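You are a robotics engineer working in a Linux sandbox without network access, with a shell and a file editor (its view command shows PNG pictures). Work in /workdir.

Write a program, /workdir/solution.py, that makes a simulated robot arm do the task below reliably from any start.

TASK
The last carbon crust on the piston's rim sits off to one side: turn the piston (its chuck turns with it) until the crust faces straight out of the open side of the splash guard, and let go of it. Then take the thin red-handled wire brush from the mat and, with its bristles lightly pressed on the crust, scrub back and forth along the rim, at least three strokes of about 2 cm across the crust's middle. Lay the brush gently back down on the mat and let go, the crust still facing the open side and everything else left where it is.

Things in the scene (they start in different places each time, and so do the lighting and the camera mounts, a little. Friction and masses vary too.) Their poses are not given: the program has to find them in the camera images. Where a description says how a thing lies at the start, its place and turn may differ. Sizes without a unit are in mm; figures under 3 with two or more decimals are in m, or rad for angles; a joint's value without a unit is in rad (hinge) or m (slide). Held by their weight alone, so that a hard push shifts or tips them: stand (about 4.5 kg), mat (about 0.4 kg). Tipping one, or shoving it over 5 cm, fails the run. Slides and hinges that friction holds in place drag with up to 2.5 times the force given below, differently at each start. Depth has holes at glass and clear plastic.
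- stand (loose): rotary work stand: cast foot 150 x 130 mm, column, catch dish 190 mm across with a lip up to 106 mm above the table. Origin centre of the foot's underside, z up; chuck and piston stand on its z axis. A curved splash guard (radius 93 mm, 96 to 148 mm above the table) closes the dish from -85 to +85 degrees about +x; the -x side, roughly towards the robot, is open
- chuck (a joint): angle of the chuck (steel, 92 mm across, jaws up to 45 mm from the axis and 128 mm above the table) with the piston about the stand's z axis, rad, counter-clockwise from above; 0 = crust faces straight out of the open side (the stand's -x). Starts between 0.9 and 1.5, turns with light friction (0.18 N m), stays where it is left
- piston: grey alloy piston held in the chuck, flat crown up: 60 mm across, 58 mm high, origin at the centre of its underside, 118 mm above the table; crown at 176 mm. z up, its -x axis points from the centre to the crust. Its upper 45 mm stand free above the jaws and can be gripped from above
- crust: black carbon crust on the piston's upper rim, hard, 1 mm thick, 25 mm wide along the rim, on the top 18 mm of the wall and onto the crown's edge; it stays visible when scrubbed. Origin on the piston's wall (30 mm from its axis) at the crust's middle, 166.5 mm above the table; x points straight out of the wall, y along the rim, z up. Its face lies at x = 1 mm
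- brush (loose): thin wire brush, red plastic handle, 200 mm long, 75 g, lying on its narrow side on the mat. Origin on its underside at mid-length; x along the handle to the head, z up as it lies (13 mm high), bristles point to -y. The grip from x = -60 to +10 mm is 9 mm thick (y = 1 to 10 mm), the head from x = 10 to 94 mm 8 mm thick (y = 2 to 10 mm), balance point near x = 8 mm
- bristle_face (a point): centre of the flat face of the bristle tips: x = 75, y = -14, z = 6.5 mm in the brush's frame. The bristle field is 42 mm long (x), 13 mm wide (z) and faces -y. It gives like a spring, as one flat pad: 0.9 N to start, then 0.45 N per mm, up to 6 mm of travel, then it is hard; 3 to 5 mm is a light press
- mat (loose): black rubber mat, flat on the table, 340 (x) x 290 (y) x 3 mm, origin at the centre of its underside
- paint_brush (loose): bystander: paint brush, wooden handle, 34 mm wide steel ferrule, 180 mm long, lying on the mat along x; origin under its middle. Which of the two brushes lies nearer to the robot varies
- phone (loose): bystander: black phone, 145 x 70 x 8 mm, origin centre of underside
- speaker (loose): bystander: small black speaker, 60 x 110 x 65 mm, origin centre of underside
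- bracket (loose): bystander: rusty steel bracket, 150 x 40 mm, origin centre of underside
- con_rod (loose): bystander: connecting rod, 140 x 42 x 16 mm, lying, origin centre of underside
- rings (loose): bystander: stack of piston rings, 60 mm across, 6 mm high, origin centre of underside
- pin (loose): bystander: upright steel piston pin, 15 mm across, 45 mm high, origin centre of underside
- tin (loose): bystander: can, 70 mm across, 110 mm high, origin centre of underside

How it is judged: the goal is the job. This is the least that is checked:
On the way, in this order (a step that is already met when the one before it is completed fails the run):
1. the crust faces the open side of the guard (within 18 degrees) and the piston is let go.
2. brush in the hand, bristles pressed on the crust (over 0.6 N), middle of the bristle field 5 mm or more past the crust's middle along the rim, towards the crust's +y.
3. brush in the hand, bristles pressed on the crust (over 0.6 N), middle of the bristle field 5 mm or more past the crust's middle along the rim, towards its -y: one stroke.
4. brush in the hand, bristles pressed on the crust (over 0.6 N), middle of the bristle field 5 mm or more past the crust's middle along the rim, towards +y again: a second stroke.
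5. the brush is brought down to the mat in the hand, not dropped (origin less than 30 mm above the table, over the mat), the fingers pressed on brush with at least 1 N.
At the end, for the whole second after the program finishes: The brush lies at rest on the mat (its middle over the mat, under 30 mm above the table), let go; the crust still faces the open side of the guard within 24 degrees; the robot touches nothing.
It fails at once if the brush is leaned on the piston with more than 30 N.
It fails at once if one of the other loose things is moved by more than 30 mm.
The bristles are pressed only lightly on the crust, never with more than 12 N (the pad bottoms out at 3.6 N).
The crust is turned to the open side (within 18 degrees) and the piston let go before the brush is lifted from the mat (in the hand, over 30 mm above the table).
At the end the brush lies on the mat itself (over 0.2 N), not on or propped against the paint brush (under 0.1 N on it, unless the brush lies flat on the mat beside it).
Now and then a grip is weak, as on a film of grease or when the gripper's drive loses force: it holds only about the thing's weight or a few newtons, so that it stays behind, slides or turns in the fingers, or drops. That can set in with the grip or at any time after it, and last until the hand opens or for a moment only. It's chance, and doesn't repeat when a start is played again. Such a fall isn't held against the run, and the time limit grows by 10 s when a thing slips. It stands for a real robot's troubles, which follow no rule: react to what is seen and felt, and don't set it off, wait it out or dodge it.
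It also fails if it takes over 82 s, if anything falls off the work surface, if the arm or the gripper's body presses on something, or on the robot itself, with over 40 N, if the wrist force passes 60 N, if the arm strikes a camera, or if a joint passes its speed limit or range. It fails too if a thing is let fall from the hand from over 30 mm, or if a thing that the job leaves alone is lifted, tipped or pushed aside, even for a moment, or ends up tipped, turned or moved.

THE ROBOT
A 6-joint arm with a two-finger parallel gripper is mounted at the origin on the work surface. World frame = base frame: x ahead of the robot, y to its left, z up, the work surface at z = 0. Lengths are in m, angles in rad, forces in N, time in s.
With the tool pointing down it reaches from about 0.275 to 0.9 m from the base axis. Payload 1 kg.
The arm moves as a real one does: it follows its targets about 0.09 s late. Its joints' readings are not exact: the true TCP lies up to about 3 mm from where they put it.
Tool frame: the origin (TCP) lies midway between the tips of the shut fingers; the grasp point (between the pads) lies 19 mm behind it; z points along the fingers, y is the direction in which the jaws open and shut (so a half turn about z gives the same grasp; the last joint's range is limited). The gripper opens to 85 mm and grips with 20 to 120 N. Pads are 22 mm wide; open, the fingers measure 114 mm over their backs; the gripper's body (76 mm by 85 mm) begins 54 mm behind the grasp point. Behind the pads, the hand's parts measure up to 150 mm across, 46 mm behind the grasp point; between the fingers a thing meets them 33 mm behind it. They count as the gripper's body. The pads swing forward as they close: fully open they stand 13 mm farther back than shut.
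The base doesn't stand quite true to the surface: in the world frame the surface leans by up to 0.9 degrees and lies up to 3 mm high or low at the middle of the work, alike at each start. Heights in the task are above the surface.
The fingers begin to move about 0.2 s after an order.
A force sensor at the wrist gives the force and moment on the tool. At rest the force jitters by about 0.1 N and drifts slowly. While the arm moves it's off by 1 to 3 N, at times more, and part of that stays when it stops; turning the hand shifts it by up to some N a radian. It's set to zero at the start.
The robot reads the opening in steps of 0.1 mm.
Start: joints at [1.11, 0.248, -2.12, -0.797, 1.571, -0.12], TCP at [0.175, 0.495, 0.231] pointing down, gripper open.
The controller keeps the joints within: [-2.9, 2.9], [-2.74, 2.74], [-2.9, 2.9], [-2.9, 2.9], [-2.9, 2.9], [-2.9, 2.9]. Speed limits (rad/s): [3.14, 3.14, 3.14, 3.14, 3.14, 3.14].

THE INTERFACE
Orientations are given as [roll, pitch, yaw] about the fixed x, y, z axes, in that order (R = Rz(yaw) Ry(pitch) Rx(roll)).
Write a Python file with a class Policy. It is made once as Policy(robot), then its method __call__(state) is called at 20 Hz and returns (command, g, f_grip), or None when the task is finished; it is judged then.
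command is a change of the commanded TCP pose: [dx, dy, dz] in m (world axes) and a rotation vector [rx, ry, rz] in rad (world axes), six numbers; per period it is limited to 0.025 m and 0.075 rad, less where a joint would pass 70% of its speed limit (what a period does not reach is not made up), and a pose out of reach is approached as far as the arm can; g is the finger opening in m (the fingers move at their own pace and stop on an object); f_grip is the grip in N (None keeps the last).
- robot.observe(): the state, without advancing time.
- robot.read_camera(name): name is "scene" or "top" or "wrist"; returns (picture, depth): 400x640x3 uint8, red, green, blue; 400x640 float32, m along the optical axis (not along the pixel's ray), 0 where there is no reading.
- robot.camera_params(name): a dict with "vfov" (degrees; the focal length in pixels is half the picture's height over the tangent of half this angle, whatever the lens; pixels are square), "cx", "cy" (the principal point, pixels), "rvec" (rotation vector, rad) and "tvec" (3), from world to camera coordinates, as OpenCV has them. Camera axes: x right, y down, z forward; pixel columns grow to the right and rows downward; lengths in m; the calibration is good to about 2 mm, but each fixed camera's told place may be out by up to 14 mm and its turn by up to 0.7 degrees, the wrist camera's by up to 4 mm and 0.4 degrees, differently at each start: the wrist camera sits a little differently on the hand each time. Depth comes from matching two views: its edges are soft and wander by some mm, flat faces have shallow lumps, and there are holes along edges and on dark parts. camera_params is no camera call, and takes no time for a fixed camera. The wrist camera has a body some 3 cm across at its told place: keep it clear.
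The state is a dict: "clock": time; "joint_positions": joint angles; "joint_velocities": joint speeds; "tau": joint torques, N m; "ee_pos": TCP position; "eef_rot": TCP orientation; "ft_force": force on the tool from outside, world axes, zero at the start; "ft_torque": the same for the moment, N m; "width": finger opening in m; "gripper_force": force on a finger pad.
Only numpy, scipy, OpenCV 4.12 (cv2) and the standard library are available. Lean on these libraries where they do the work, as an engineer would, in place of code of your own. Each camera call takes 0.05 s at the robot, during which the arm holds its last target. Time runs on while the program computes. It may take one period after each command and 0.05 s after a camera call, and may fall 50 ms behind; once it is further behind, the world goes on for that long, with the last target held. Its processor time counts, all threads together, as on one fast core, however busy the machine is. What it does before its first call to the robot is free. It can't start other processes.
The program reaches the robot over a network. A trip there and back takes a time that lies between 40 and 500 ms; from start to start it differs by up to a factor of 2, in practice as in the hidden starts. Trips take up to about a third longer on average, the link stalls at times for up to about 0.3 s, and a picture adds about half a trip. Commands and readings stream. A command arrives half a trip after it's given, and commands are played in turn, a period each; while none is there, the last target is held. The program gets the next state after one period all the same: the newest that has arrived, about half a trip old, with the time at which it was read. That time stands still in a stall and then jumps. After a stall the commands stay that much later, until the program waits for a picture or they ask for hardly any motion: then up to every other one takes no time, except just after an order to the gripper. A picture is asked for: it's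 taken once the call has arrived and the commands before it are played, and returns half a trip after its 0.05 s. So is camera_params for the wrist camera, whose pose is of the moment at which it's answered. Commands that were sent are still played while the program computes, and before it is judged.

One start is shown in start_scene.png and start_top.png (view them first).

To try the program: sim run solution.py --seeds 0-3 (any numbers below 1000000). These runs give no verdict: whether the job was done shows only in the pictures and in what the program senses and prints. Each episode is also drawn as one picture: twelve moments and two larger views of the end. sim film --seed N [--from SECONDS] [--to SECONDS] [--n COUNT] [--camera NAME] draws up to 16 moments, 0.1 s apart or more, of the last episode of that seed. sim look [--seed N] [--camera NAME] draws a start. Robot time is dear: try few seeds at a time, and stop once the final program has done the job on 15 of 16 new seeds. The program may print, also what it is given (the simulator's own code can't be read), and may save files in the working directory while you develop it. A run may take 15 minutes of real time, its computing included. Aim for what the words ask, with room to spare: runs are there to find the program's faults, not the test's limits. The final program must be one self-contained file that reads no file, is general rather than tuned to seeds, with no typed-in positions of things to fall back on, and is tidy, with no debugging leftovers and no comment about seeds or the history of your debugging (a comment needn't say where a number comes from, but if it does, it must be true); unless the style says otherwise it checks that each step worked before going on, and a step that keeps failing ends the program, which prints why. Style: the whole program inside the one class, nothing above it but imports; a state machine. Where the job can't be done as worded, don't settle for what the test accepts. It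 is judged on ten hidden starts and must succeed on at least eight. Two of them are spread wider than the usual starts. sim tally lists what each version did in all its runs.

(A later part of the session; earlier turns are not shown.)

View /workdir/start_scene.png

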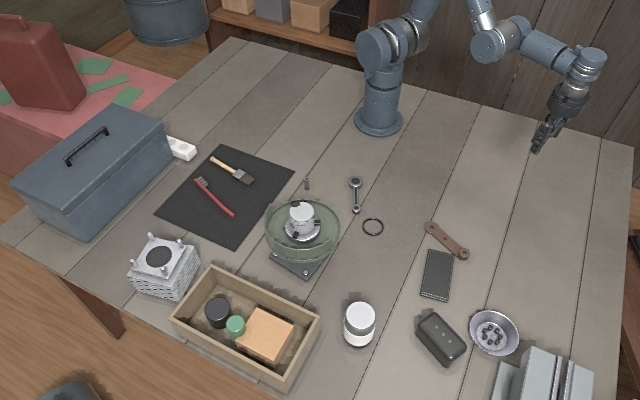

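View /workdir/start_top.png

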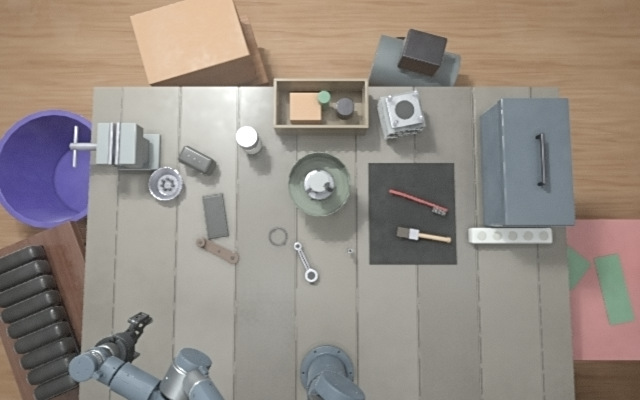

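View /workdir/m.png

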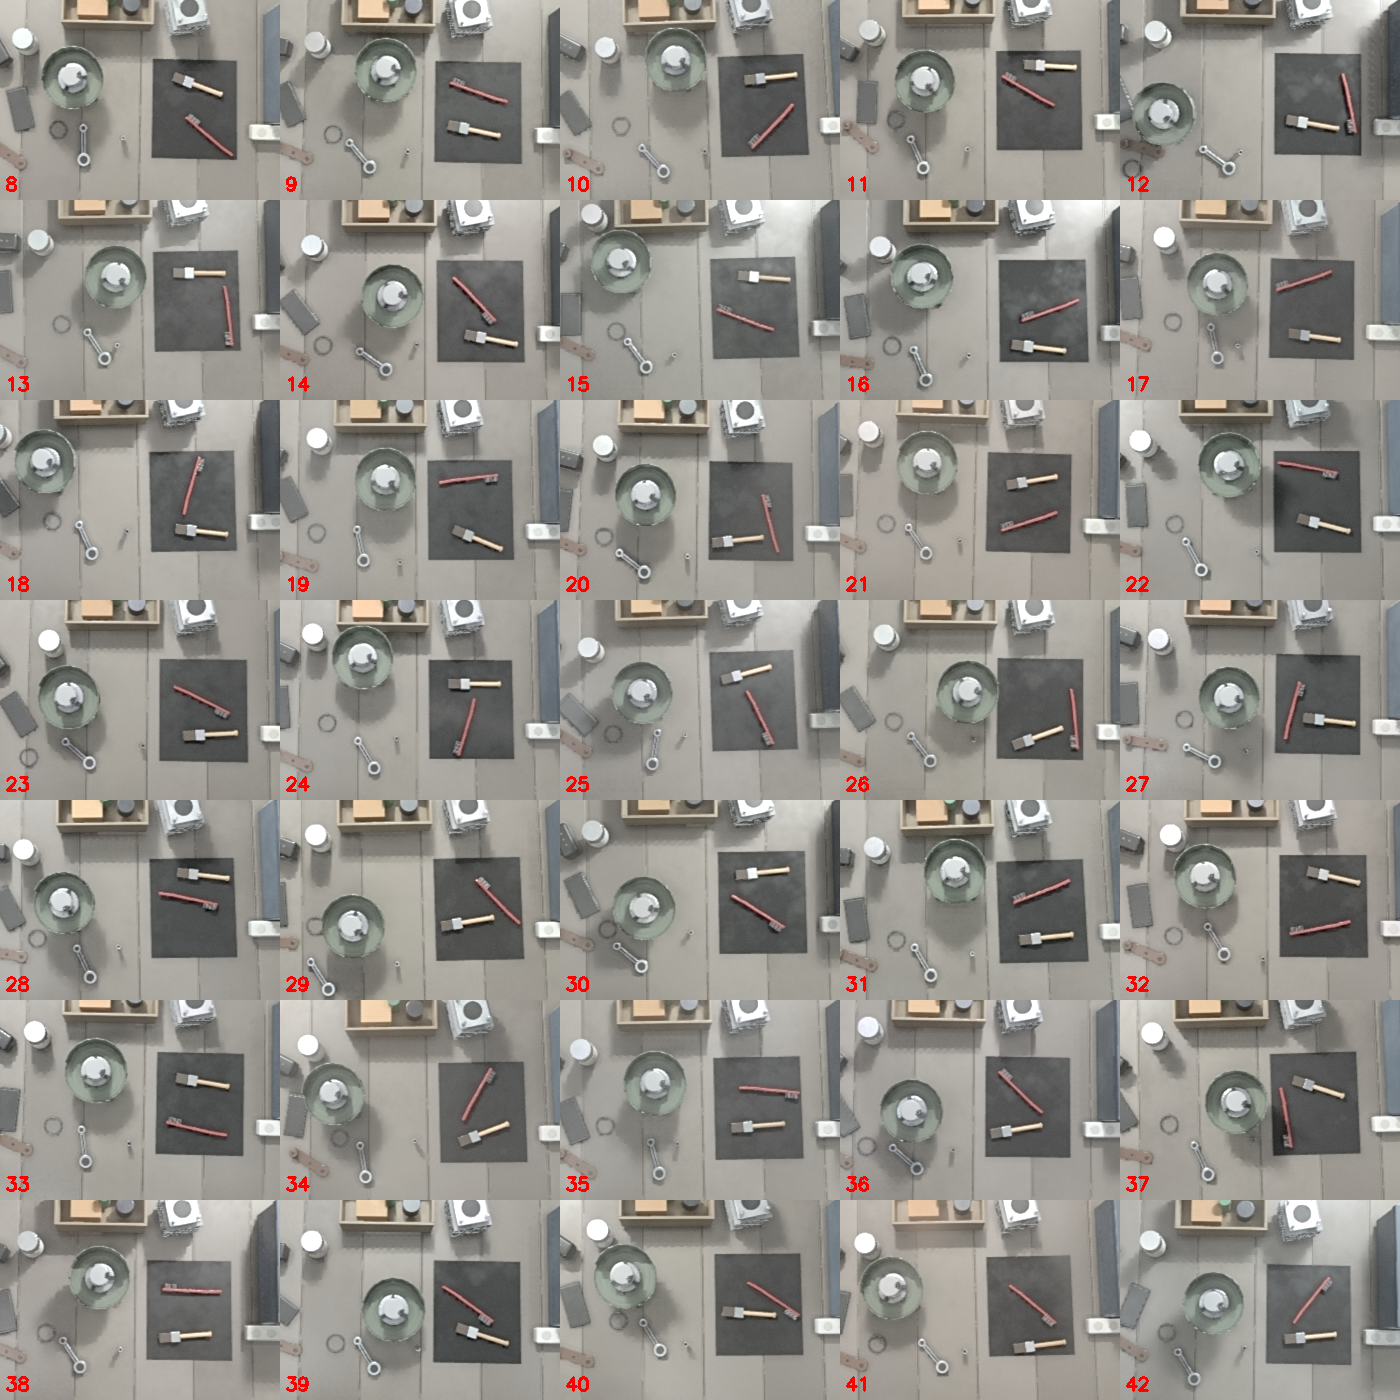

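```bash
cd /workdir; cat > solution.py <<'E'
from collections import Counter
from types import SimpleNamespace

import cv2
import numpy as np
from scipy import ndimage
from scipy.optimize import least_squares
from scipy.spatial.transform import Rotation


class Policy:
    """Turns the piston's crust to the guard's open side, scrubs it and lays the brush down.

    A state machine: each state_<name> method is a generator that yields one motion command per
    period and returns the name of the next state. A failed check raises Setback, which names the
    state to recover in; the same setback MAX_TRIES times ends the program.

    Poses are 4x4 matrices. The brush frame used here lies on the handle's centre line at
    mid-length, x to the head, z up; `side` is the sign of y that the bristles point to.
    """

    # Stand and piston (m, rad)
    CROWN_HEIGHT = 0.176
    DISH_HEIGHT = 0.100
    DISH_RADIUS = 0.095
    GUARD_HALF_ANGLE = np.radians(85)
    PISTON_RADIUS = 0.030
    CRUST_RADIUS = 0.031
    CRUST_BELOW_CROWN = 0.0095
    CRUST_TOLERANCE = np.radians(6)
    # Brush (m)
    HALF_LENGTH = 0.100
    HALF_HEIGHT = 0.0065
    FACE_X, FACE_Y = 0.075, 0.020
    GRIP_X = 0.002
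    # Robot (m, rad, N)
    SHOULDER_OFFSET = 0.0635
    WRIST_RANGE = 2.78
    OPEN, AJAR = 0.085, 0.026
    PISTON_GRIP, BRUSH_GRIP = 40.0, 60.0
    TIP_CLEARANCE = 0.0025
    # Scrubbing (m, N)
    STANDOFF = 0.012
    PRESS = 0.0037
    HALF_STROKE = 0.011
    STROKES = 5
    MIN_PRESS, MAX_PRESS = 1.2, 7.0

    MAX_TRIES = 3
    UP = np.array([0.0, 0.0, 1.0])
    FLIP = np.diag([1.0, -1.0, -1.0, 1.0])

    class Setback(Exception):
        """A step did not work. Arguments: why, and the state to recover in."""

    # ------------------------------------------------------------------ state machine

    def __init__(self, robot):
        self.robot = robot
        self.state, self.routine = "survey", None
        self.setbacks = Counter()
        self.giving_up = False
        self.obs = None
        self.target = None          # commanded hand pose, see to_coords
        self.park = None            # a hand pose that hides nothing from the fixed cameras
        self.opening, self.grip = self.OPEN, self.PISTON_GRIP
        self.mount_error = None     # wrist camera's told place minus its true one, tool axes
        self.crown = None           # centre of the piston's crown
        self.open_side = None       # heading out of the guard's open side
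        self.crust = None           # heading of the crust from the piston's axis
        self.brush_guess = None
        self.brush = None           # last measurement of the lying brush
        self.rest = None            # brush pose on a free part of the mat
        self.in_hand = None         # brush pose in the tool frame, while it is held
        self.backward = False       # held with the tail under the wrist camera
        self.scrubbed = False

    def __call__(self, state):
        self.obs = state
        while self.state != "done":
            if self.routine is None:
                self.routine = getattr(self, "state_" + self.state)()
            try:
                self.check_hold()
                return next(self.routine), self.opening, self.grip
            except StopIteration as finished:
                self.state = finished.value
            except self.Setback as setback:
                self.state = self.recover(*setback.args)
            self.routine = None
        return None

    def recover(self, why, next_state):
        self.setbacks[why] += 1
        print(f"{self.obs['clock']:.1f} s, {self.state}: {why}")
        if self.giving_up:
            return "done"
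        if self.setbacks[why] < self.MAX_TRIES:
            return next_state
        print(f"Giving up after {self.MAX_TRIES} tries: {why}")
        self.giving_up = True
        return "abort" if self.in_hand is None else "lay_down"

    def check_hold(self):
        """Watches, every period, for the brush leaving the fingers or the grip going slack."""
        if self.in_hand is None:
            return
        if self.obs["width"] < 0.004:
            self.in_hand = None
            raise self.Setback("the brush slipped out of the fingers", "find_brush")
        if self.obs["gripper_force"] < 0.2 * self.BRUSH_GRIP and self.state != "lay_down":
            raise self.Setback("the grip on the brush went slack", "lay_down")

    # ------------------------------------------------------------------ states

    def state_survey(self):
        """Finds the piston and the brush roughly, from above."""
        if self.target is None:
            self.park = self.hand_pose(self.obs["ee_pos"], self.obs["eef_rot"][2])
            self.target = self.to_coords(self.park)
        else:
            yield from self.travel(self.park)
        view = self.look("top")
        self.crown = self.spot_piston(view)
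        self.brush_guess = self.spot_brush(view)
        return "inspect_stand"

    def state_inspect_stand(self):
        """Measures the piston, the guard and the crust with the wrist camera."""
        self.opening = self.OPEN
        yaw = self.heading(self.crown)
        yield from self.travel(self.view_pose(self.crown, yaw, 0.075))
        if self.mount_error is None:
            self.mount_error = self.measure_mount(self.look("wrist"))
        view = self.look("wrist")
        self.measure_piston(view, "survey")
        self.open_side = self.measure_open_side(view)
        return self.after_piston_check()

    def state_turn_piston(self):
        """Grips the piston beside the crust, turns it, lets go and checks the result."""
        hold = self.crown - 0.028 * self.UP
        above = self.crown + 0.030 * self.UP
        start, end = self.crust + np.pi, self.open_side + np.pi
        if abs(self.wrap(start - self.arm_heading(hold))) > self.WRIST_RANGE:
            start = end + np.clip(self.wrap(start - end), -2.0, 2.0)
        yield from self.move(self.hand_pose(above, start), exact=True)
        if (yield from self.move(self.hand_pose(hold, start), speed=0.08, force_limit=12)):
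            raise self.Setback("the fingers met something above the piston", "inspect_stand")
        yield from self.set_fingers(0.0, self.PISTON_GRIP)
        gripped = abs(self.obs["width"] - 2 * self.PISTON_RADIUS) < 0.005
        if gripped:
            yield from self.move(self.hand_pose(hold, end), turn_speed=1.0, force_limit=25)
        yield from self.set_fingers(self.OPEN)
        yield from self.move(self.hand_pose(above, self.target[5]))
        self.measure_piston(self.look("wrist"), "inspect_stand")
        if not gripped:
            raise self.Setback("the fingers did not close on the piston", "inspect_stand")
        if self.crust_error() > self.CRUST_TOLERANCE:
            raise self.Setback("the piston did not turn with the hand", "turn_piston")
        return self.after_piston_check()

    def after_piston_check(self):
        if self.crust_error() > self.CRUST_TOLERANCE:
            return "turn_piston"
        if self.scrubbed:
            return "finish"
        return "find_brush" if self.brush_guess is None else "inspect_brush"

    def state_find_brush(self):
        """Looks for a lost brush with all cameras, moving the arm out of the way if need be."""
        yield from self.set_fingers(self.AJAR)
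        yield from self.rise()
        yield from self.settle()
        for parked in (False, True):
            if parked:
                yield from self.travel(self.park)
            for camera in ("scene", "top", "wrist"):
                self.brush_guess = self.spot_brush(self.look(camera))
                if self.brush_guess is not None:
                    return "inspect_brush"
        raise self.Setback("the brush is nowhere to be seen", "find_brush")

    def state_inspect_brush(self):
        """Views the whole brush and, the first time, chooses where on the mat to lay it later."""
        self.opening = self.OPEN
        base = self.arm_heading(self.brush_guess)
        yaw = base + np.clip(self.wrap(self.target[5] - base), -2.2, 2.2)
        height = 0.25 if self.rest is None else 0.19
        yield from self.travel(self.view_pose(self.brush_guess, yaw, height))
        view = self.look("wrist")
        self.brush = self.measure_brush(view, self.brush_guess)
        if self.brush is None:
            raise self.Setback("the brush is not where it was seen", "find_brush")
        self.brush_guess = self.brush.pose[:3, 3]
        if self.rest is None:
            self.rest = self.choose_rest(view)
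        return "grasp_brush"

    def state_grasp_brush(self):
        """Measures the brush from close by and grips it next to its balance point."""
        self.opening = self.AJAR
        pose = self.brush.pose
        wrist_turn = self.wrap(self.heading(pose[:, 0]) - self.arm_heading(pose[:, 3]))
        self.backward = abs(wrist_turn) > self.WRIST_RANGE
        if self.backward:
            pose = pose @ self.frame(turn=np.pi * self.UP)
        yield from self.travel(self.choose_grasp(pose) @ self.frame([0, 0, -0.045]), exact=True)
        view = self.look("wrist")
        close = self.measure_brush(view, pose[:3, 3], ahead=pose[:3, 0])
        if close is None or np.linalg.norm(close.pose[:3, 3] - pose[:3, 3]) > 0.02:
            raise self.Setback("the two views of the brush disagree", "inspect_brush")
        grasp = self.choose_grasp(close.pose, view)
        blocked = yield from self.move(grasp @ self.frame([0, 0, -0.004]), speed=0.06,
                                       force_limit=8, exact=True)
        if blocked:
            raise self.Setback("the fingers met something above the brush", "inspect_brush")
        yield from self.move(grasp, speed=0.015, force_limit=5)
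        yield from self.set_fingers(0.0, self.BRUSH_GRIP)
        if not 0.006 < self.obs["width"] < 0.016:
            raise self.Setback("the fingers did not close on the brush", "find_brush")
        self.in_hand = np.linalg.inv(self.tool()) @ close.pose
        if self.obs["gripper_force"] < 0.2 * self.BRUSH_GRIP:
            yield from self.release()
            raise self.Setback("the grip on the brush is slack", "grasp_brush")
        return "lift_brush"

    def state_lift_brush(self):
        """Lifts the brush a little and checks that it came along."""
        grasp, gripped_as = self.from_coords(self.target), self.in_hand
        yield from self.move(grasp @ self.frame([0, 0, -0.018]), speed=0.06)
        self.measure_in_hand(self.look("wrist"))
        if self.slip_since(gripped_as) > 0.006:
            yield from self.move(grasp, speed=0.03, force_limit=8)
            yield from self.release()
            raise self.Setback("the brush did not rise with the hand", "inspect_brush")
        return "lay_down" if self.backward else "approach_crust"

    def state_approach_crust(self):
        """Carries the bristles to just before the crust and measures both in one picture."""
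        before = self.scrub_pose(-self.STANDOFF)
        for lift, speed in ((0.04, 0.35), (0.0, 0.08)):
            goal = self.frame(lift * self.UP) @ self.scrub_pose(-self.STANDOFF)
            if lift:
                yield from self.travel(goal)
            elif (yield from self.move(goal, speed=speed, force_limit=6, exact=True)):
                raise self.Setback("the brush met something beside the piston", "lay_down")
            view = self.look("wrist")
            self.measure_in_hand(view)
            self.check_seat()
            self.measure_piston(view, "approach_crust")
        return "scrub"

    def state_scrub(self):
        """Presses the bristles lightly on the crust and strokes to and fro along the rim."""
        gripped_as = self.in_hand
        yield from self.move(self.scrub_pose(-0.004), speed=0.03, exact=True)
        free = yield from self.read_force()
        outward = self.direction(self.crust)
        press = self.PRESS
        for _ in range(self.MAX_TRIES):
            yield from self.press_to(self.scrub_pose(press), 0.012, free)
            force = ((yield from self.read_force()) - free) @ outward
            if 1.7 < force < 3.7:
                break
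            press += 0.0008 * np.sign(2.7 - force)
        ends = [self.HALF_STROKE * (-1) ** i for i in range(self.STROKES + 1)]
        forces = []
        for along in ends + [0.0]:
            yield from self.press_to(self.scrub_pose(press, along), 0.05, free)
            forces.append((yield from self.read_force(2)) @ outward)
        yield from self.move(self.scrub_pose(-self.STANDOFF), speed=0.03)
        free = (free + (yield from self.read_force())) / 2
        forces = np.array(forces) - free @ outward
        view = self.look("wrist")
        self.measure_in_hand(view)
        self.measure_piston(view, "approach_crust")
        if self.slip_since(gripped_as) > 0.003:
            self.check_seat()
            raise self.Setback("the brush shifted in the fingers while scrubbing", "scrub")
        if np.median(forces) < self.MIN_PRESS:
            raise self.Setback("the bristles did not stay pressed on the crust", "scrub")
        print(f"Scrubbed {self.STROKES} strokes, pressing with {np.round(forces, 1)} N")
        self.scrubbed = True
        return "lay_down"

    def state_lay_down(self):
        """Lowers the brush on the free part of the mat until it is felt to touch, and lets go."""
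        yield from self.travel(self.frame(0.10 * self.UP) @ self.laying_pose())
        self.measure_in_hand(self.look("wrist"), required=False)
        laid = self.laying_pose()
        touched = yield from self.move(self.frame(0.004 * self.UP) @ laid, speed=0.12,
                                       force_limit=8)
        if not touched:
            yield from self.move(self.frame(-0.004 * self.UP) @ laid, speed=0.008, force_limit=2.5)
        yield from self.release()
        return "abort" if self.giving_up else "check_brush"

    def state_check_brush(self):
        """Backs off and checks that the brush stayed lying flat on the mat."""
        yield from self.move(self.hand_pose(self.target[:3] + 0.10 * self.UP, self.target[5]))
        view = self.look("wrist")
        lying = self.measure_brush(view, self.rest[:3, 3], ahead=view.tool[:3, 0])
        if lying is None:
            raise self.Setback("the brush is not where it was laid", "find_brush")
        self.brush_guess = lying.pose[:3, 3]
        offset = np.linalg.inv(self.rest) @ lying.pose
        if abs(offset[2, 3]) > 0.008 or np.linalg.norm(offset[:2, 3]) > 0.04:
            raise self.Setback("the brush does not lie flat on the mat", "inspect_brush")
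        if not self.scrubbed:
            self.brush = lying
            return "inspect_brush" if self.backward else "grasp_brush"
        return "inspect_stand" if self.crust_error() > 2 * self.CRUST_TOLERANCE else "finish"

    def state_finish(self):
        yield from self.settle()
        print(f"Done: the brush lies on the mat, the crust faces the open side within "
              f"{np.degrees(self.crust_error()):.1f} degrees")
        return "done"

    def state_abort(self):
        yield from self.set_fingers(max(self.opening, self.AJAR))
        yield from self.rise()
        return "done"

    # ------------------------------------------------------------------ checks and plans

    def crust_error(self):
        return abs(self.wrap(self.crust - self.open_side))

    def slip_since(self, gripped_as):
        """How far the brush's middle or head has moved in the hand."""
        marks = np.array([[0.0, 0, 0], [self.FACE_X, 0, 0]])
        shift = self.to_world(self.in_hand, marks) - self.to_world(gripped_as, marks)
        return np.linalg.norm(shift, axis=1).max()

    def check_seat(self):
        """The brush must sit squarely between the pads to be fit for scrubbing."""
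        axis, middle = self.in_hand[:3, 0], self.in_hand[:3, 3]
        at_pads = middle - axis * middle[0] / axis[0]
        if abs(axis[2]) > 0.25 or at_pads[2] > 0.003 or middle[0] < -0.025:
            raise self.Setback("the brush has slid or turned in the fingers", "lay_down")

    def scrub_pose(self, press, along=0.0):
        """Hand pose with the bristles `press` into the crust and `along` its rim direction."""
        outward = self.direction(self.crust)
        face = (self.crown - self.CRUST_BELOW_CROWN * self.UP
                + (self.CRUST_RADIUS - press) * outward + along * np.cross(self.UP, outward))
        side = self.brush.side
        brush = (self.frame(face, (self.crust + side * np.pi / 2) * self.UP)
                 @ self.frame([-self.FACE_X, -side * self.FACE_Y, 0]))
        return brush @ np.linalg.inv(self.in_hand)

    def laying_pose(self):
        """Hand pose with the held brush at its resting place, whichever way round is nearer."""
        poses = [self.rest @ self.frame(turn=turn * self.UP) @ np.linalg.inv(self.in_hand)
                 for turn in (0, np.pi)]
        return min(poses, key=lambda pose: abs(self.to_coords(pose)[5] - self.target[5]))

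    def view_pose(self, point, yaw, height):
        """Hand pose `height` above a point that shows it in the free part of the wrist picture."""
        ahead = 0.067 - 0.12 * (height + 0.14)
        return self.hand_pose(point, yaw) @ self.frame([-ahead, -0.02, -height])

    def choose_grasp(self, brush, view=None):
        """Grasp near the balance point that keeps the hand off the stand and the fingers free."""
        knuckles = np.array([[x, y, -0.09] for x in (-0.02, 0.02) for y in (-0.068, 0.068)])
        around = np.empty((0, 3))
        if view is not None:
            around = self.to_local(brush, view.points[::2, ::2].reshape(-1, 3))
            around = around[(abs(abs(around[:, 1]) - 0.018) < 0.008)
                            & (around[:, 2] > -0.003) & (around[:, 2] < 0.02)]
        options = []
        for shift in (0, -0.01, 0.01, -0.02, -0.03, -0.04):
            x = self.GRIP_X + shift
            in_the_way = np.sum(abs(around[:, 0] - x) < 0.014)
            for lean in (0, 0.08, -0.08, 0.16, -0.16, 0.24, -0.24):
                z = self.TIP_CLEARANCE - self.HALF_HEIGHT + 0.014 * abs(lean)
                grasp = brush @ self.frame([x, 0, z], [lean, 0, 0]) @ self.FLIP
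                reach = np.linalg.norm((self.to_world(grasp, knuckles) - self.crown)[:, :2], axis=1)
                overlap = max(0, self.DISH_RADIUS + 0.008 - reach.min()) * (grasp[2, 3] < 0.07)
                cost = 20 * overlap + abs(shift) + 0.2 * abs(lean) + 0.002 * max(0, in_the_way - 5)
                options.append((cost, grasp))
        return min(options, key=lambda option: option[0])[1]

    def choose_rest(self, view):
        """Brush pose on the mat with room around it, near where the brush was found."""
        cell, half = 0.004, 75
        centre = self.brush.pose[:3, 3] - self.HALF_HEIGHT * self.UP
        offset = view.points - centre
        grey = cv2.cvtColor(view.picture, cv2.COLOR_RGB2GRAY)
        low = (abs(offset[..., 2]) < 0.007) & (np.linalg.norm(offset, axis=2) < cell * half)
        dark = grey < cv2.threshold(grey[low], 0, 255, cv2.THRESH_OTSU)[0]
        sample = offset[low & dark][::20]
        plane = least_squares(lambda p: sample[:, :2] @ p[:2] + p[2] - sample[:, 2], np.zeros(3),
                              loss="cauchy", f_scale=0.001).x
        rise = np.nan_to_num(offset[..., 2] - offset[..., :2] @ plane[:2] - plane[2], nan=1.0)
        rise = cv2.medianBlur(rise.astype(np.float32), 5)
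        bare = dark & (rise > -0.002) & (rise < 0.003)

        xy = cell * np.moveaxis(np.mgrid[-half:half + 1, -half:half + 1], 0, -1)
        grid = centre + np.dstack([xy, xy @ plane[:2] + plane[2]])
        local = self.to_local(self.brush.pose, grid)
        vacated = (abs(local[..., 0]) < 0.112) & (abs(local[..., 1]) < 0.018)
        vacated |= ((abs(local[..., 0] - self.FACE_X) < 0.035)
                    & (abs(local[..., 1] - 0.014 * self.brush.side) < 0.016))
        free = ndimage.median_filter((self.sample(view, bare, grid) > 0.5) | vacated, 3)
        room = cell * ndimage.distance_transform_edt(free)

        crowding = np.maximum(0, 0.21 - np.linalg.norm((grid - self.crown)[..., :2], axis=2))
        penalty = crowding + 0.03 * np.linalg.norm(xy, axis=2)
        options = []
        for yaw in np.arange(0, np.pi, np.pi / 12):
            steps = np.outer(np.linspace(-1, 1, 11), self.direction(yaw)[:2]) * self.HALF_LENGTH
            clear = np.min([ndimage.shift(room, step / cell, order=0) for step in steps], axis=0)
            either_way = abs(np.sin(yaw - self.arm_heading(np.moveaxis(grid, -1, 0)))) > 0.5
            score = (np.minimum(clear, 0.045) * either_way - penalty
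                     - 0.004 * abs(np.cos(yaw - self.open_side)))
            best = np.unravel_index(np.argmax(score), score.shape)
            options.append((score[best], grid[best], yaw))
        _, place, yaw = max(options, key=lambda option: option[0])
        return (self.frame(place + self.HALF_HEIGHT * self.UP, [plane[1], -plane[0], 0])
                @ self.frame(turn=yaw * self.UP))

    # ------------------------------------------------------------------ perception

    def look(self, camera):
        """A picture with the world point of each pixel (NaN in holes). The arm must be at rest."""
        picture, depth = self.robot.read_camera(camera)
        params = self.robot.camera_params(camera)
        self.obs = self.robot.observe()
        tool = self.tool()
        rotation = Rotation.from_rotvec(np.ravel(params["rvec"])).as_matrix()
        eye = -rotation.T @ np.ravel(params["tvec"])
        if camera == "wrist" and self.mount_error is not None:
            eye = eye - tool[:3, :3] @ self.mount_error
        focal = depth.shape[0] / 2 / np.tan(np.radians(params["vfov"]) / 2)
        lens = np.array([[focal, 0, params["cx"]], [0, focal, params["cy"]], [0, 0, 1]])
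        projection = lens @ rotation
        rows, columns = np.indices(depth.shape)
        rays = np.dstack([columns, rows, np.ones(depth.shape)]) @ np.linalg.inv(projection).T
        points = eye + rays * np.where(depth > 0, depth, np.nan)[..., None]
        return SimpleNamespace(picture=picture, points=points, rays=rays, eye=eye,
                               projection=projection, tool=tool)

    @staticmethod
    def sample(view, image, points):
        """Values of a per-pixel image where world points appear in the view (NaN outside it)."""
        u, v, w = np.moveaxis((points - view.eye) @ view.projection.T, -1, 0)
        return ndimage.map_coordinates(image.astype(np.float32), [v / w, u / w], order=0,
                                       cval=np.nan)

    @staticmethod
    def blobs(mask, min_pixels):
        count, labels, stats, _ = cv2.connectedComponentsWithStats(mask.astype(np.uint8))
        return [labels == i for i in range(1, count) if stats[i, cv2.CC_STAT_AREA] >= min_pixels]

    @staticmethod
    def mode(values, width):
        """Centre of the densest stretch of the given width."""
        values = np.sort(values)
        ends = np.searchsorted(values, values + width)
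        start = np.argmax(ends - np.arange(len(values)))
        return np.median(values[start:ends[start]])

    @staticmethod
    def red_mask(view):
        _, a, b = np.moveaxis(cv2.cvtColor(view.picture, cv2.COLOR_RGB2LAB) - 128.0, -1, 0)
        return (a > 13) & (b < a) & (view.points[..., 2] > -0.04)

    def spot_piston(self, view):
        """Rough crown centre: a disc of the piston's size and height with the dish around it."""
        height = view.points[..., 2]
        ring = 0.07 * self.direction(np.linspace(0, 2 * np.pi, 24, endpoint=False))
        options = []
        for blob in self.blobs(abs(height - self.CROWN_HEIGHT) < 0.028, 60):
            points = view.points[blob]
            centre = np.median(points, axis=0)
            radius = np.percentile(np.linalg.norm((points - centre)[:, :2], axis=1), 90)
            dish = centre + ring - (self.CROWN_HEIGHT - self.DISH_HEIGHT) * self.UP
            share = np.mean(abs(self.sample(view, height, dish) - dish[:, 2]) < 0.025)
            if abs(radius - self.PISTON_RADIUS) < 0.012 and share > 0.5:
                options.append((share, centre))
        if not options:
            raise self.Setback("the piston is nowhere to be seen", "survey")
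        return max(options, key=lambda option: option[0])[1]

    def spot_brush(self, view):
        """Rough middle of the longest thin red thing within reach, or None."""
        red = self.red_mask(view) & (np.linalg.norm(view.points, axis=2) < 0.88)
        red &= view.points[..., 2] < self.CROWN_HEIGHT + 0.03
        options = []
        for blob in self.blobs(ndimage.binary_dilation(red, iterations=2), 100):
            points = view.points[blob & red]
            centre, size, _ = cv2.minAreaRect(1000 * points[:, :2].astype(np.float32))
            if 80 < max(size) < 250 and min(size) < 50:
                options.append((max(size), np.r_[np.divide(centre, 1000), np.median(points[:, 2])]))
        return max(options, key=lambda option: option[0])[1] if options else None

    def measure_mount(self, view):
        """The wrist camera's offset, from where it sees the faces of the fully open pads."""
        pad_front, pad_root = 0.0103, -0.0505
        x, y, z = self.to_local(view.tool, view.points.reshape(-1, 3)).T
        near = (abs(x) < 0.02) & (abs(abs(y) - self.OPEN / 2) < 0.008)
        faces = [near & (abs(z + 0.033) < 0.010) & (sign * y > 0) for sign in (-1, 1)]
        if min(face.sum() for face in faces) < 50:
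            raise self.Setback("the wrist camera does not see the pads", "inspect_stand")
        far_y, near_y = (self.mode(y[face], 0.001) for face in faces)
        front = np.percentile(x[faces[0] & (abs(y - far_y) < 0.001)], 96)
        root = near & (abs(z - pad_root) < 0.007) & (abs(x - front + 0.008) < 0.006)
        root &= (abs(y - far_y + 0.003) < 0.002) | (abs(y - near_y - 0.003) < 0.002)
        root_z = self.mode(z[root], 0.0015) if root.sum() > 30 else pad_root
        return np.clip([front - pad_front, (far_y + near_y) / 2, root_z - pad_root], -0.005, 0.005)

    def measure_piston(self, view, on_failure):
        """Updates the crown's centre (from its outline) and the crust's heading (a dark patch)."""
        offset = view.points - self.crown
        near = (np.linalg.norm(offset[..., :2], axis=2) < 0.065) & (abs(offset[..., 2]) < 0.025)
        if near.sum() < 1000:
            raise self.Setback("the piston's crown is not in view", on_failure)
        height = self.mode(view.points[near, 2], 0.002)
        top = near & (abs(view.points[..., 2] - height) < 0.003)
        outlines, _ = cv2.findContours(top.astype(np.uint8), cv2.RETR_EXTERNAL,
                                       cv2.CHAIN_APPROX_NONE)
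        columns, rows = max(outlines, key=cv2.contourArea)[:, 0].T
        rays = view.rays[rows, columns]
        rim = (view.eye + rays * (height - view.eye[2]) / rays[:, 2:])[:, :2]
        circle = least_squares(lambda c: np.linalg.norm(rim - c[:2], axis=1) - c[2],
                               [*rim.mean(axis=0), self.PISTON_RADIUS],
                               loss="cauchy", f_scale=0.001).x
        if abs(circle[2] - self.PISTON_RADIUS) > 0.004:
            raise self.Setback("the piston's outline is unclear", on_failure)
        self.crown = np.r_[circle[:2], height]

        angles = np.radians(np.arange(360))
        band = self.crown + np.linspace(0.023, 0.027, 5)[:, None, None] * self.direction(angles)
        shade = self.sample(view, view.picture.mean(axis=2), band).mean(axis=0)
        blurred = ndimage.uniform_filter1d(np.nan_to_num(shade, nan=255), 35, mode="wrap")
        darkest, clean = angles[np.argmin(blurred)], np.nanmedian(shade)
        if blurred.min() > 0.85 * clean:
            raise self.Setback("no crust is seen on the crown", on_failure)
        apart = self.wrap(angles - darkest)
        patch = (abs(apart) < 0.7) & (shade < (clean + blurred.min()) / 2)
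        self.crust = darkest + apart[patch].mean()

    def measure_open_side(self, view):
        """Heading opposite the arc that best covers the guard's wall and spares the bare lip."""
        offset = (view.points - self.crown).reshape(-1, 3)
        offset = offset[abs(np.linalg.norm(offset[:, :2], axis=1) - 0.092) < 0.008]
        height = offset[:, 2] + self.CROWN_HEIGHT
        edges = np.linspace(-np.pi, np.pi, 181)
        wall, lip = (np.histogram(self.heading(offset[(height > lo) & (height < hi)].T), edges)[0]
                     >= 3 for lo, hi in ((0.120, 0.152), (0.090, 0.110)))
        evidence = np.where(wall, 1.0, -1.0 * lip)
        angles = (edges[1:] + edges[:-1]) / 2
        score = (abs(self.wrap(angles[:, None] - angles)) < self.GUARD_HALF_ANGLE) @ evidence
        if score.max() < 50:
            raise self.Setback("too little of the splash guard is seen", "inspect_stand")
        return self.heading(-self.direction(angles[score >= score.max() - 1]).mean(axis=0))

    def measure_brush(self, view, near, ahead=None, across=None):
        """Pose of the brush and the side its bristles point to (0: up or down), or None.

        ahead: roughly the direction of the one end to measure from; without it, the head is sought.
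        across: the brush's y axis, where the pads fix it; without it, y is taken to be level.
        """
        red = self.red_mask(view) & (np.linalg.norm(view.points - near, axis=2) < 0.18)
        x, _, z = np.moveaxis(self.to_local(view.tool, view.points), -1, 0)
        red &= (x > 0.016) | (z > 0.015)        # the fingers mirror the handle
        blobs = self.blobs(red, 150)
        if not blobs:
            return None
        handle = view.points[max(blobs, key=np.sum)]
        top = handle
        for _ in range(3):
            line = cv2.fitLine(1000 * top.astype(np.float32), cv2.DIST_HUBER, 0, 0.01, 0.001)[:, 0]
            axis = line[:3].astype(float) * (1 if ahead is None else np.sign(line[:3] @ ahead))
            up = np.cross(axis, np.cross(self.UP, axis) if across is None else across)
            up /= np.linalg.norm(up)
            pose = self.frame(line[3:] / 1000)
            pose[:3, :3] = np.column_stack([axis, np.cross(up, axis), up])
            height = self.to_local(pose, handle)[:, 2]
            top = handle[abs(height - self.mode(height, 0.002)) < 0.002]

        local = self.to_local(pose, view.points[red])
        along = local[(abs(local[:, 1]) < 0.012) & (abs(local[:, 2]) < 0.005), 0]
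        ends = dict(zip((-1, 1), np.percentile(along, [0.3, 99.7]) + [-0.0015, 0.0015]))
        if not (0.13 if ahead is None else 0.04) < ends[1] - ends[-1] < 0.22:
            return None

        surface = self.to_local(pose, view.points)[..., 2]

        def heights(end, back, out):
            patch = [[ends[end] - end * b, o, 0] for b in np.linspace(*back, 12)
                     for o in np.linspace(*out, 4)]
            return self.sample(view, surface, self.to_world(pose, np.array(patch)))

        def bristle_score(end, side):
            out = side * np.array([0.008, 0.016])
            return (np.mean(abs(heights(end, (0.009, 0.041), out)) < 0.0065)
                    - 0.5 * np.mean(abs(heights(end, (0.054, 0.070), out)) < 0.0065))

        choices = (-1, 1) if ahead is None else (1,)
        score, end, side = max((bristle_score(e, s), e, s) for e in choices for s in (-1, 1))
        if score < 0.35:
            side = 0
            end = max(choices, key=lambda e: e * 0.075 * axis[2]
                      + np.nansum(heights(e, (0.009, 0.041), (-0.003, 0.003))) / 48)
        pose = pose @ self.frame([ends[end] - end * self.HALF_LENGTH, 0, -self.HALF_HEIGHT],
                                 (end < 0) * np.pi * self.UP)
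        return SimpleNamespace(pose=pose, side=side)

    def measure_in_hand(self, view, required=True):
        """Updates the pose of the brush in the hand."""
        tool = view.tool
        held = self.measure_brush(view, tool[:3, 3], ahead=tool[:3, 0], across=-tool[:3, 1])
        if held is not None:
            self.in_hand = np.linalg.inv(tool) @ held.pose
            self.brush.side = held.side or self.brush.side
        elif required:
            raise self.Setback("the brush is not seen in the hand", "lay_down")

    # ------------------------------------------------------------------ motion

    def move(self, pose, speed=0.35, turn_speed=1.35, force_limit=None, free=None, exact=False,
             settle=True):
        """Moves smoothly to a pose. Returns True if a force over the limit stopped it.

        free: the force reading without contact; exact: take out what joint friction leaves over.
        """
        start, goal = self.target, self.to_coords(pose)
        span = goal - start
        distance, angle = np.linalg.norm(span[:3]), np.linalg.norm(span[3:])
        cruise = 20 * max(distance / speed, angle / turn_speed, 0.05)
        ramp = np.hanning(int(np.clip(4 + 60 * distance + 10 * angle, 4, 10)))
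        profile = np.convolve(np.ones(int(np.ceil(cruise))), ramp[1:-1])
        free = self.obs["ft_force"] if free is None else free
        for share in np.cumsum(profile) / profile.sum():
            yield self.step_to(start + share * span)
            if force_limit and np.linalg.norm(self.obs["ft_force"] - free) > force_limit:
                back = self.frame(-0.0005 * span[:3] / max(distance, 0.001)) @ self.tool()
                yield from self.move(back)
                return True
        if settle:
            yield from self.settle()
        if exact:
            reached = self.to_coords(self.tool())
            if np.linalg.norm((reached - goal)[3:]) < 0.01:
                reached[3:] = goal[3:]
            if np.linalg.norm(reached - goal) > 0.0006:
                self.target = reached
                yield from self.move(pose, speed=0.04)
        return False

    def step_to(self, coords):
        before, after = self.from_coords(self.target), self.from_coords(coords)
        self.target = coords
        turn = Rotation.from_matrix(after[:3, :3] @ before[:3, :3].T)
        return np.r_[after[:3, 3] - before[:3, 3], turn.as_rotvec()]

    def above(self, pose):
        """The pose drawn back along the fingers until hand and brush would clear the piston."""
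        clear = self.CROWN_HEIGHT + 0.026
        if self.in_hand is not None:
            ends = self.to_world(pose @ self.in_hand, np.outer([-1, 1], [self.HALF_LENGTH, 0, 0]))
            clear += max(0, pose[2, 3] - ends[:, 2].min())
        slant = np.clip(pose[:2, 2] / pose[2, 2], -0.25, 0.25)
        return self.frame(max(0, clear - pose[2, 3]) * np.r_[slant, 1]) @ pose

    def rise(self):
        yield from self.move(self.above(self.from_coords(self.target)), settle=False)

    def travel(self, pose, exact=False):
        """Moves to a pose by way of a height that clears everything on the table."""
        span = self.to_coords(pose) - self.target
        if np.linalg.norm(span[:2]) > 0.02 or abs(span[5]) > 0.2:
            yield from self.rise()
            yield from self.move(self.above(pose), settle=False)
        yield from self.move(pose, speed=0.3, exact=exact)

    def press_to(self, pose, speed, free):
        """A move with the bristles on the crust; backs off if the press is not light."""
        if (yield from self.move(pose, speed=speed, force_limit=self.MAX_PRESS, free=free)):
            yield from self.move(self.scrub_pose(-self.STANDOFF), speed=0.05)
            raise self.Setback("the brush pressed too hard", "approach_crust")

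    def catch_up(self):
        """Returns once the robot has played all commands sent so far, whatever the link's delay."""
        self.robot.camera_params("wrist")
        self.obs = self.robot.observe()

    def wait(self, at_least, at_most, until):
        start = self.obs["clock"]
        while (waited := self.obs["clock"] - start) < at_most:
            if waited >= at_least and until():
                return
            yield np.zeros(6)

    def settle(self):
        self.catch_up()
        yield from self.wait(0.2, 0.8, lambda: abs(self.obs["joint_velocities"]).max() < 0.015)

    def set_fingers(self, opening, grip=None):
        """Orders the fingers and waits until they are there or have stopped on something."""
        self.opening, self.grip = opening, grip or self.grip
        yield np.zeros(6)
        self.catch_up()
        yield from self.wait(0.3, 0.3, None)
        for _ in range(15):
            width = self.obs["width"]
            yield from self.wait(0.12, 0.12, None)
            if abs(self.obs["width"] - width) < 0.0003:
                return

    def release(self):
        self.in_hand = None
        yield from self.set_fingers(self.AJAR)

    def read_force(self, periods=4):
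        readings = []
        for _ in range(periods):
            yield np.zeros(6)
            readings.append(self.obs["ft_force"])
        return np.mean(readings, axis=0)

    # ------------------------------------------------------------------ geometry

    def tool(self):
        turn = Rotation.from_euler("xyz", self.obs["eef_rot"]).as_rotvec()
        return self.frame(self.obs["ee_pos"], turn)

    def hand_pose(self, position, yaw):
        return self.frame(position, yaw * self.UP) @ self.FLIP

    def to_coords(self, pose):
        """Hand pose as x, y, z, tilt about x and y, and the yaw within the last joint's turn."""
        tilt = Rotation.align_vectors([pose[:3, 2]], [-self.UP])[0]
        base = self.arm_heading(pose[:, 3])
        yaw = base + self.wrap(self.heading(tilt.inv().apply(pose[:3, 0])) - base)
        return np.r_[pose[:3, 3], tilt.as_rotvec()[:2], yaw]

    def from_coords(self, coords):
        return self.frame(coords[:3], [*coords[3:5], 0]) @ self.hand_pose(np.zeros(3), coords[5])

    def arm_heading(self, point):
        """The first joint's angle with the hand pointing down over a point."""
        reach = np.maximum(np.hypot(point[0], point[1]), 0.2)
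        return self.heading(point) - np.arcsin(self.SHOULDER_OFFSET / reach)

    @staticmethod
    def frame(position=(0, 0, 0), turn=(0, 0, 0)):
        pose = np.eye(4)
        pose[:3, :3], pose[:3, 3] = Rotation.from_rotvec(turn).as_matrix(), position
        return pose

    @staticmethod
    def to_world(pose, points):
        return points @ pose[:3, :3].T + pose[:3, 3]

    @staticmethod
    def to_local(pose, points):
        return (points - pose[:3, 3]) @ pose[:3, :3]

    @staticmethod
    def heading(vector):
        return np.arctan2(vector[1], vector[0])

    @staticmethod
    def direction(angle):
        return np.stack([np.cos(angle), np.sin(angle), np.zeros_like(angle)], axis=-1)

    @staticmethod
    def wrap(angle):
        return (angle + np.pi) % (2 * np.pi) - np.pi
E
cat > dbg_tail.py <<'E'

import pickle, time
np.set_printoptions(suppress=True,precision=1,linewidth=200)
Base=Policy
class Policy(Base):
    def __init__(s,r):
        super().__init__(r); s.L=[]; s.V=[]; s.last=None; s.name=None; s.pk=0
    def __call__(s,st):
        try: out=super().__call__(st)
        except Exception:
            import traceback; print(traceback.format_exc()); out=None
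        if s.state!=s.last: print('[%.1f] (pk %.0f) %s w=%.1f gf=%.0f'%(s.obs['clock'],s.pk,s.state,st['width']*1e3,st['gripper_force'])); s.last=s.state; s.pk=0; s.t0=s.obs['clock']
        s.pk=max(s.pk,np.linalg.norm(st['ft_force']))
        s.L.append((s.state,st,s.target.copy()))
        if out is None:
            pickle.dump((s.L,s.V),open('data/r_%s.pkl'%s.name,'wb')); print('saved',s.name)
        return out and s.hook(out)
    def hook(s,out): return out
    def look(s,c):
        v=super().look(c)
        if s.name is None: s.name='%05d'%(abs(v.eye[0])*1e6%1e5)
        s.V.append(dict(state=s.state,t=s.obs['clock'],cam=c,picture=v.picture,points=v.points.astype(np.float32),eye=v.eye,projection=v.projection,tool=v.tool)); return v
    def measure_mount(s,v):
        m=super().measure_mount(v); print('   mount',m*1e3); return m
    def measure_piston(s,v,f):
        super().measure_piston(v,f); print('   crown',s.crown*1e3,'crust %.1f'%np.degrees(s.crust))
    def measure_open_side(s,v):
        m=super().measure_open_side(v); print('   open %.1f'%(np.degrees(m)%360)); return m
    def measure_brush(s,v,near,ahead=None,across=None):
        b=super().measure_brush(v,near,ahead,across)
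        if b is not None:
            p=b.pose if across is None else s.FLIP@np.linalg.inv(v.tool)@b.pose
            print('   brush' if across is None else '   held',p[:3,3]*1e3,Rotation.from_matrix(p[:3,:3]).as_euler('xyz',degrees=True),b.side)
        return b
    def choose_rest(s,v):
        p=super().choose_rest(v); print('   rest',p[:3,3]*1e3,Rotation.from_matrix(p[:3,:3]).as_euler('xyz',degrees=True)); return p
E
cat > off.py <<'E'
import pickle,glob,time
from dbg import *
class R:
    def read_camera(s,c): return s.d[0],s.d[1]
    def camera_params(s,c): return s.d[2]
    def observe(s): return s.d[3]
for f in sorted(glob.glob('data/p1*')):
    d=pickle.load(open(f,'rb')); r=R(); p=Policy(r)
    def L(k,c='wrist'): r.d=d[k]; return p.look(c)
    v=L('top','top'); p.crown=p.spot_piston(v); g=p.spot_brush(v); print(p.crown*1e3,g*1e3,p.spot_brush(L('scene','scene'))*1e3)
    for k in 'abcd': m=p.measure_mount(L(k))
    p.mount_error=m
    for k in 'bcd': v=L(k); p.measure_piston(v,''); p.open_side=p.measure_open_side(v)
    v=L('e'); t=time.time(); p.brush=p.measure_brush(v,g); print(time.time()-t); p.choose_rest(v); print(time.time()-t); p.measure_brush(L('f'),g,p.brush.pose[:3,0])
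    print([abs(s['joint_velocities']).max().round(3).item() for s,_,_ in d['log'][-12:]])
E
cat solution.py dbg_tail.py > dbg.py; python3 off.py
```

```text
[489.4 150.9 169.5] [ 451.3 -257.1   -1.9] [ 469.3 -272.4   -3.3]
   mount [-1.5 -1.7 -0.2]
   mount [-1.6 -1.7 -0.3]
   mount [-1.4 -1.6 -0.2]
   mount [-1.5 -1.7 -0.5]
   crown [501.2 137.8 176.6] crust 260.0
   open 199.0
   crown [501.6 136.6 175.3] crust 257.5
   open 199.0
   crown [499.  136.8 174.7] crust 262.0
   open 199.0
   brush [ 462.  -273.5    5.2] [ 0.  -0.2 74.3] -1
0.025198698043823242
   rest [ 566.  -289.5    6.3] [ -0.4   0.1 105. ]
0.07489299774169922
   brush [ 462.1 -271.3    4.3] [-0.  -0.1 73.8] -1
[0.759, 0.709, 0.598, 0.42, 0.223, 0.116, 0.06, 0.015, 0.014, 0.008, 0.01, 0.009]
[580.7  53.9 178. ] [ 413.2 -258.6   10.4] [ 409.9 -277.4   15.1]
   mount [-1.9  2.3 -0.7]
   mount [-1.9  2.3 -0.8]
   mount [-1.9  2.3 -0.7]
   mount [-1.9  2.3 -0.6]
   crown [580.   55.2 176.3] crust 239.5
   open 162.0
   crown [580.4  54.1 175.4] crust 237.0
   open 162.0
   crown [578.   53.9 174.8] crust 241.0
   open 158.0
   brush [ 413.2 -261.3    4.7] [ -0.    0.  102.7] -1
0.02287435531616211
   rest [ 513.2 -273.3    5.3] [ -0.2   0.  105. ]
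0.0698690414428711
   brush [ 414.2 -259.7    4. ] [  0.   -0.  102.7] -1
[0.817, 0.724, 0.555, 0.324, 0.148, 0.078, 0.03, 0.012, 0.016, 0.008, 0.01, 0.01]
[612.8 113.5 181.7] [ 625.9 -303.8   12.6] [ 607.2 -294.6   -1.9]
   mount [-2.6  1.4  1.4]
   mount [-2.7  1.4  1.5]
   mount [-2.5  1.4  1.6]
   mount [-2.6  1.5  1.6]
   crown [610.6 111.5 177.2] crust 234.5
   open 164.0
   crown [611.3 111.2 176.4] crust 232.5
   open 164.0
   crown [610.  111.6 176.3] crust 236.0
   open 161.0
   brush [ 619.5 -306.9    7.1] [ 0.  -0.1 87.8] -1
0.02560591697692871
   rest [ 571.5 -314.9    6.4] [-0.4 -0.4 45. ]
0.0738670825958252
   brush [ 619.1 -305.7    6.1] [ 0.  -0.2 87.4] -1
[0.525, 0.423, 0.292, 0.158, 0.081, 0.057, 0.025, 0.016, 0.01, 0.005, 0.007, 0.009]
```

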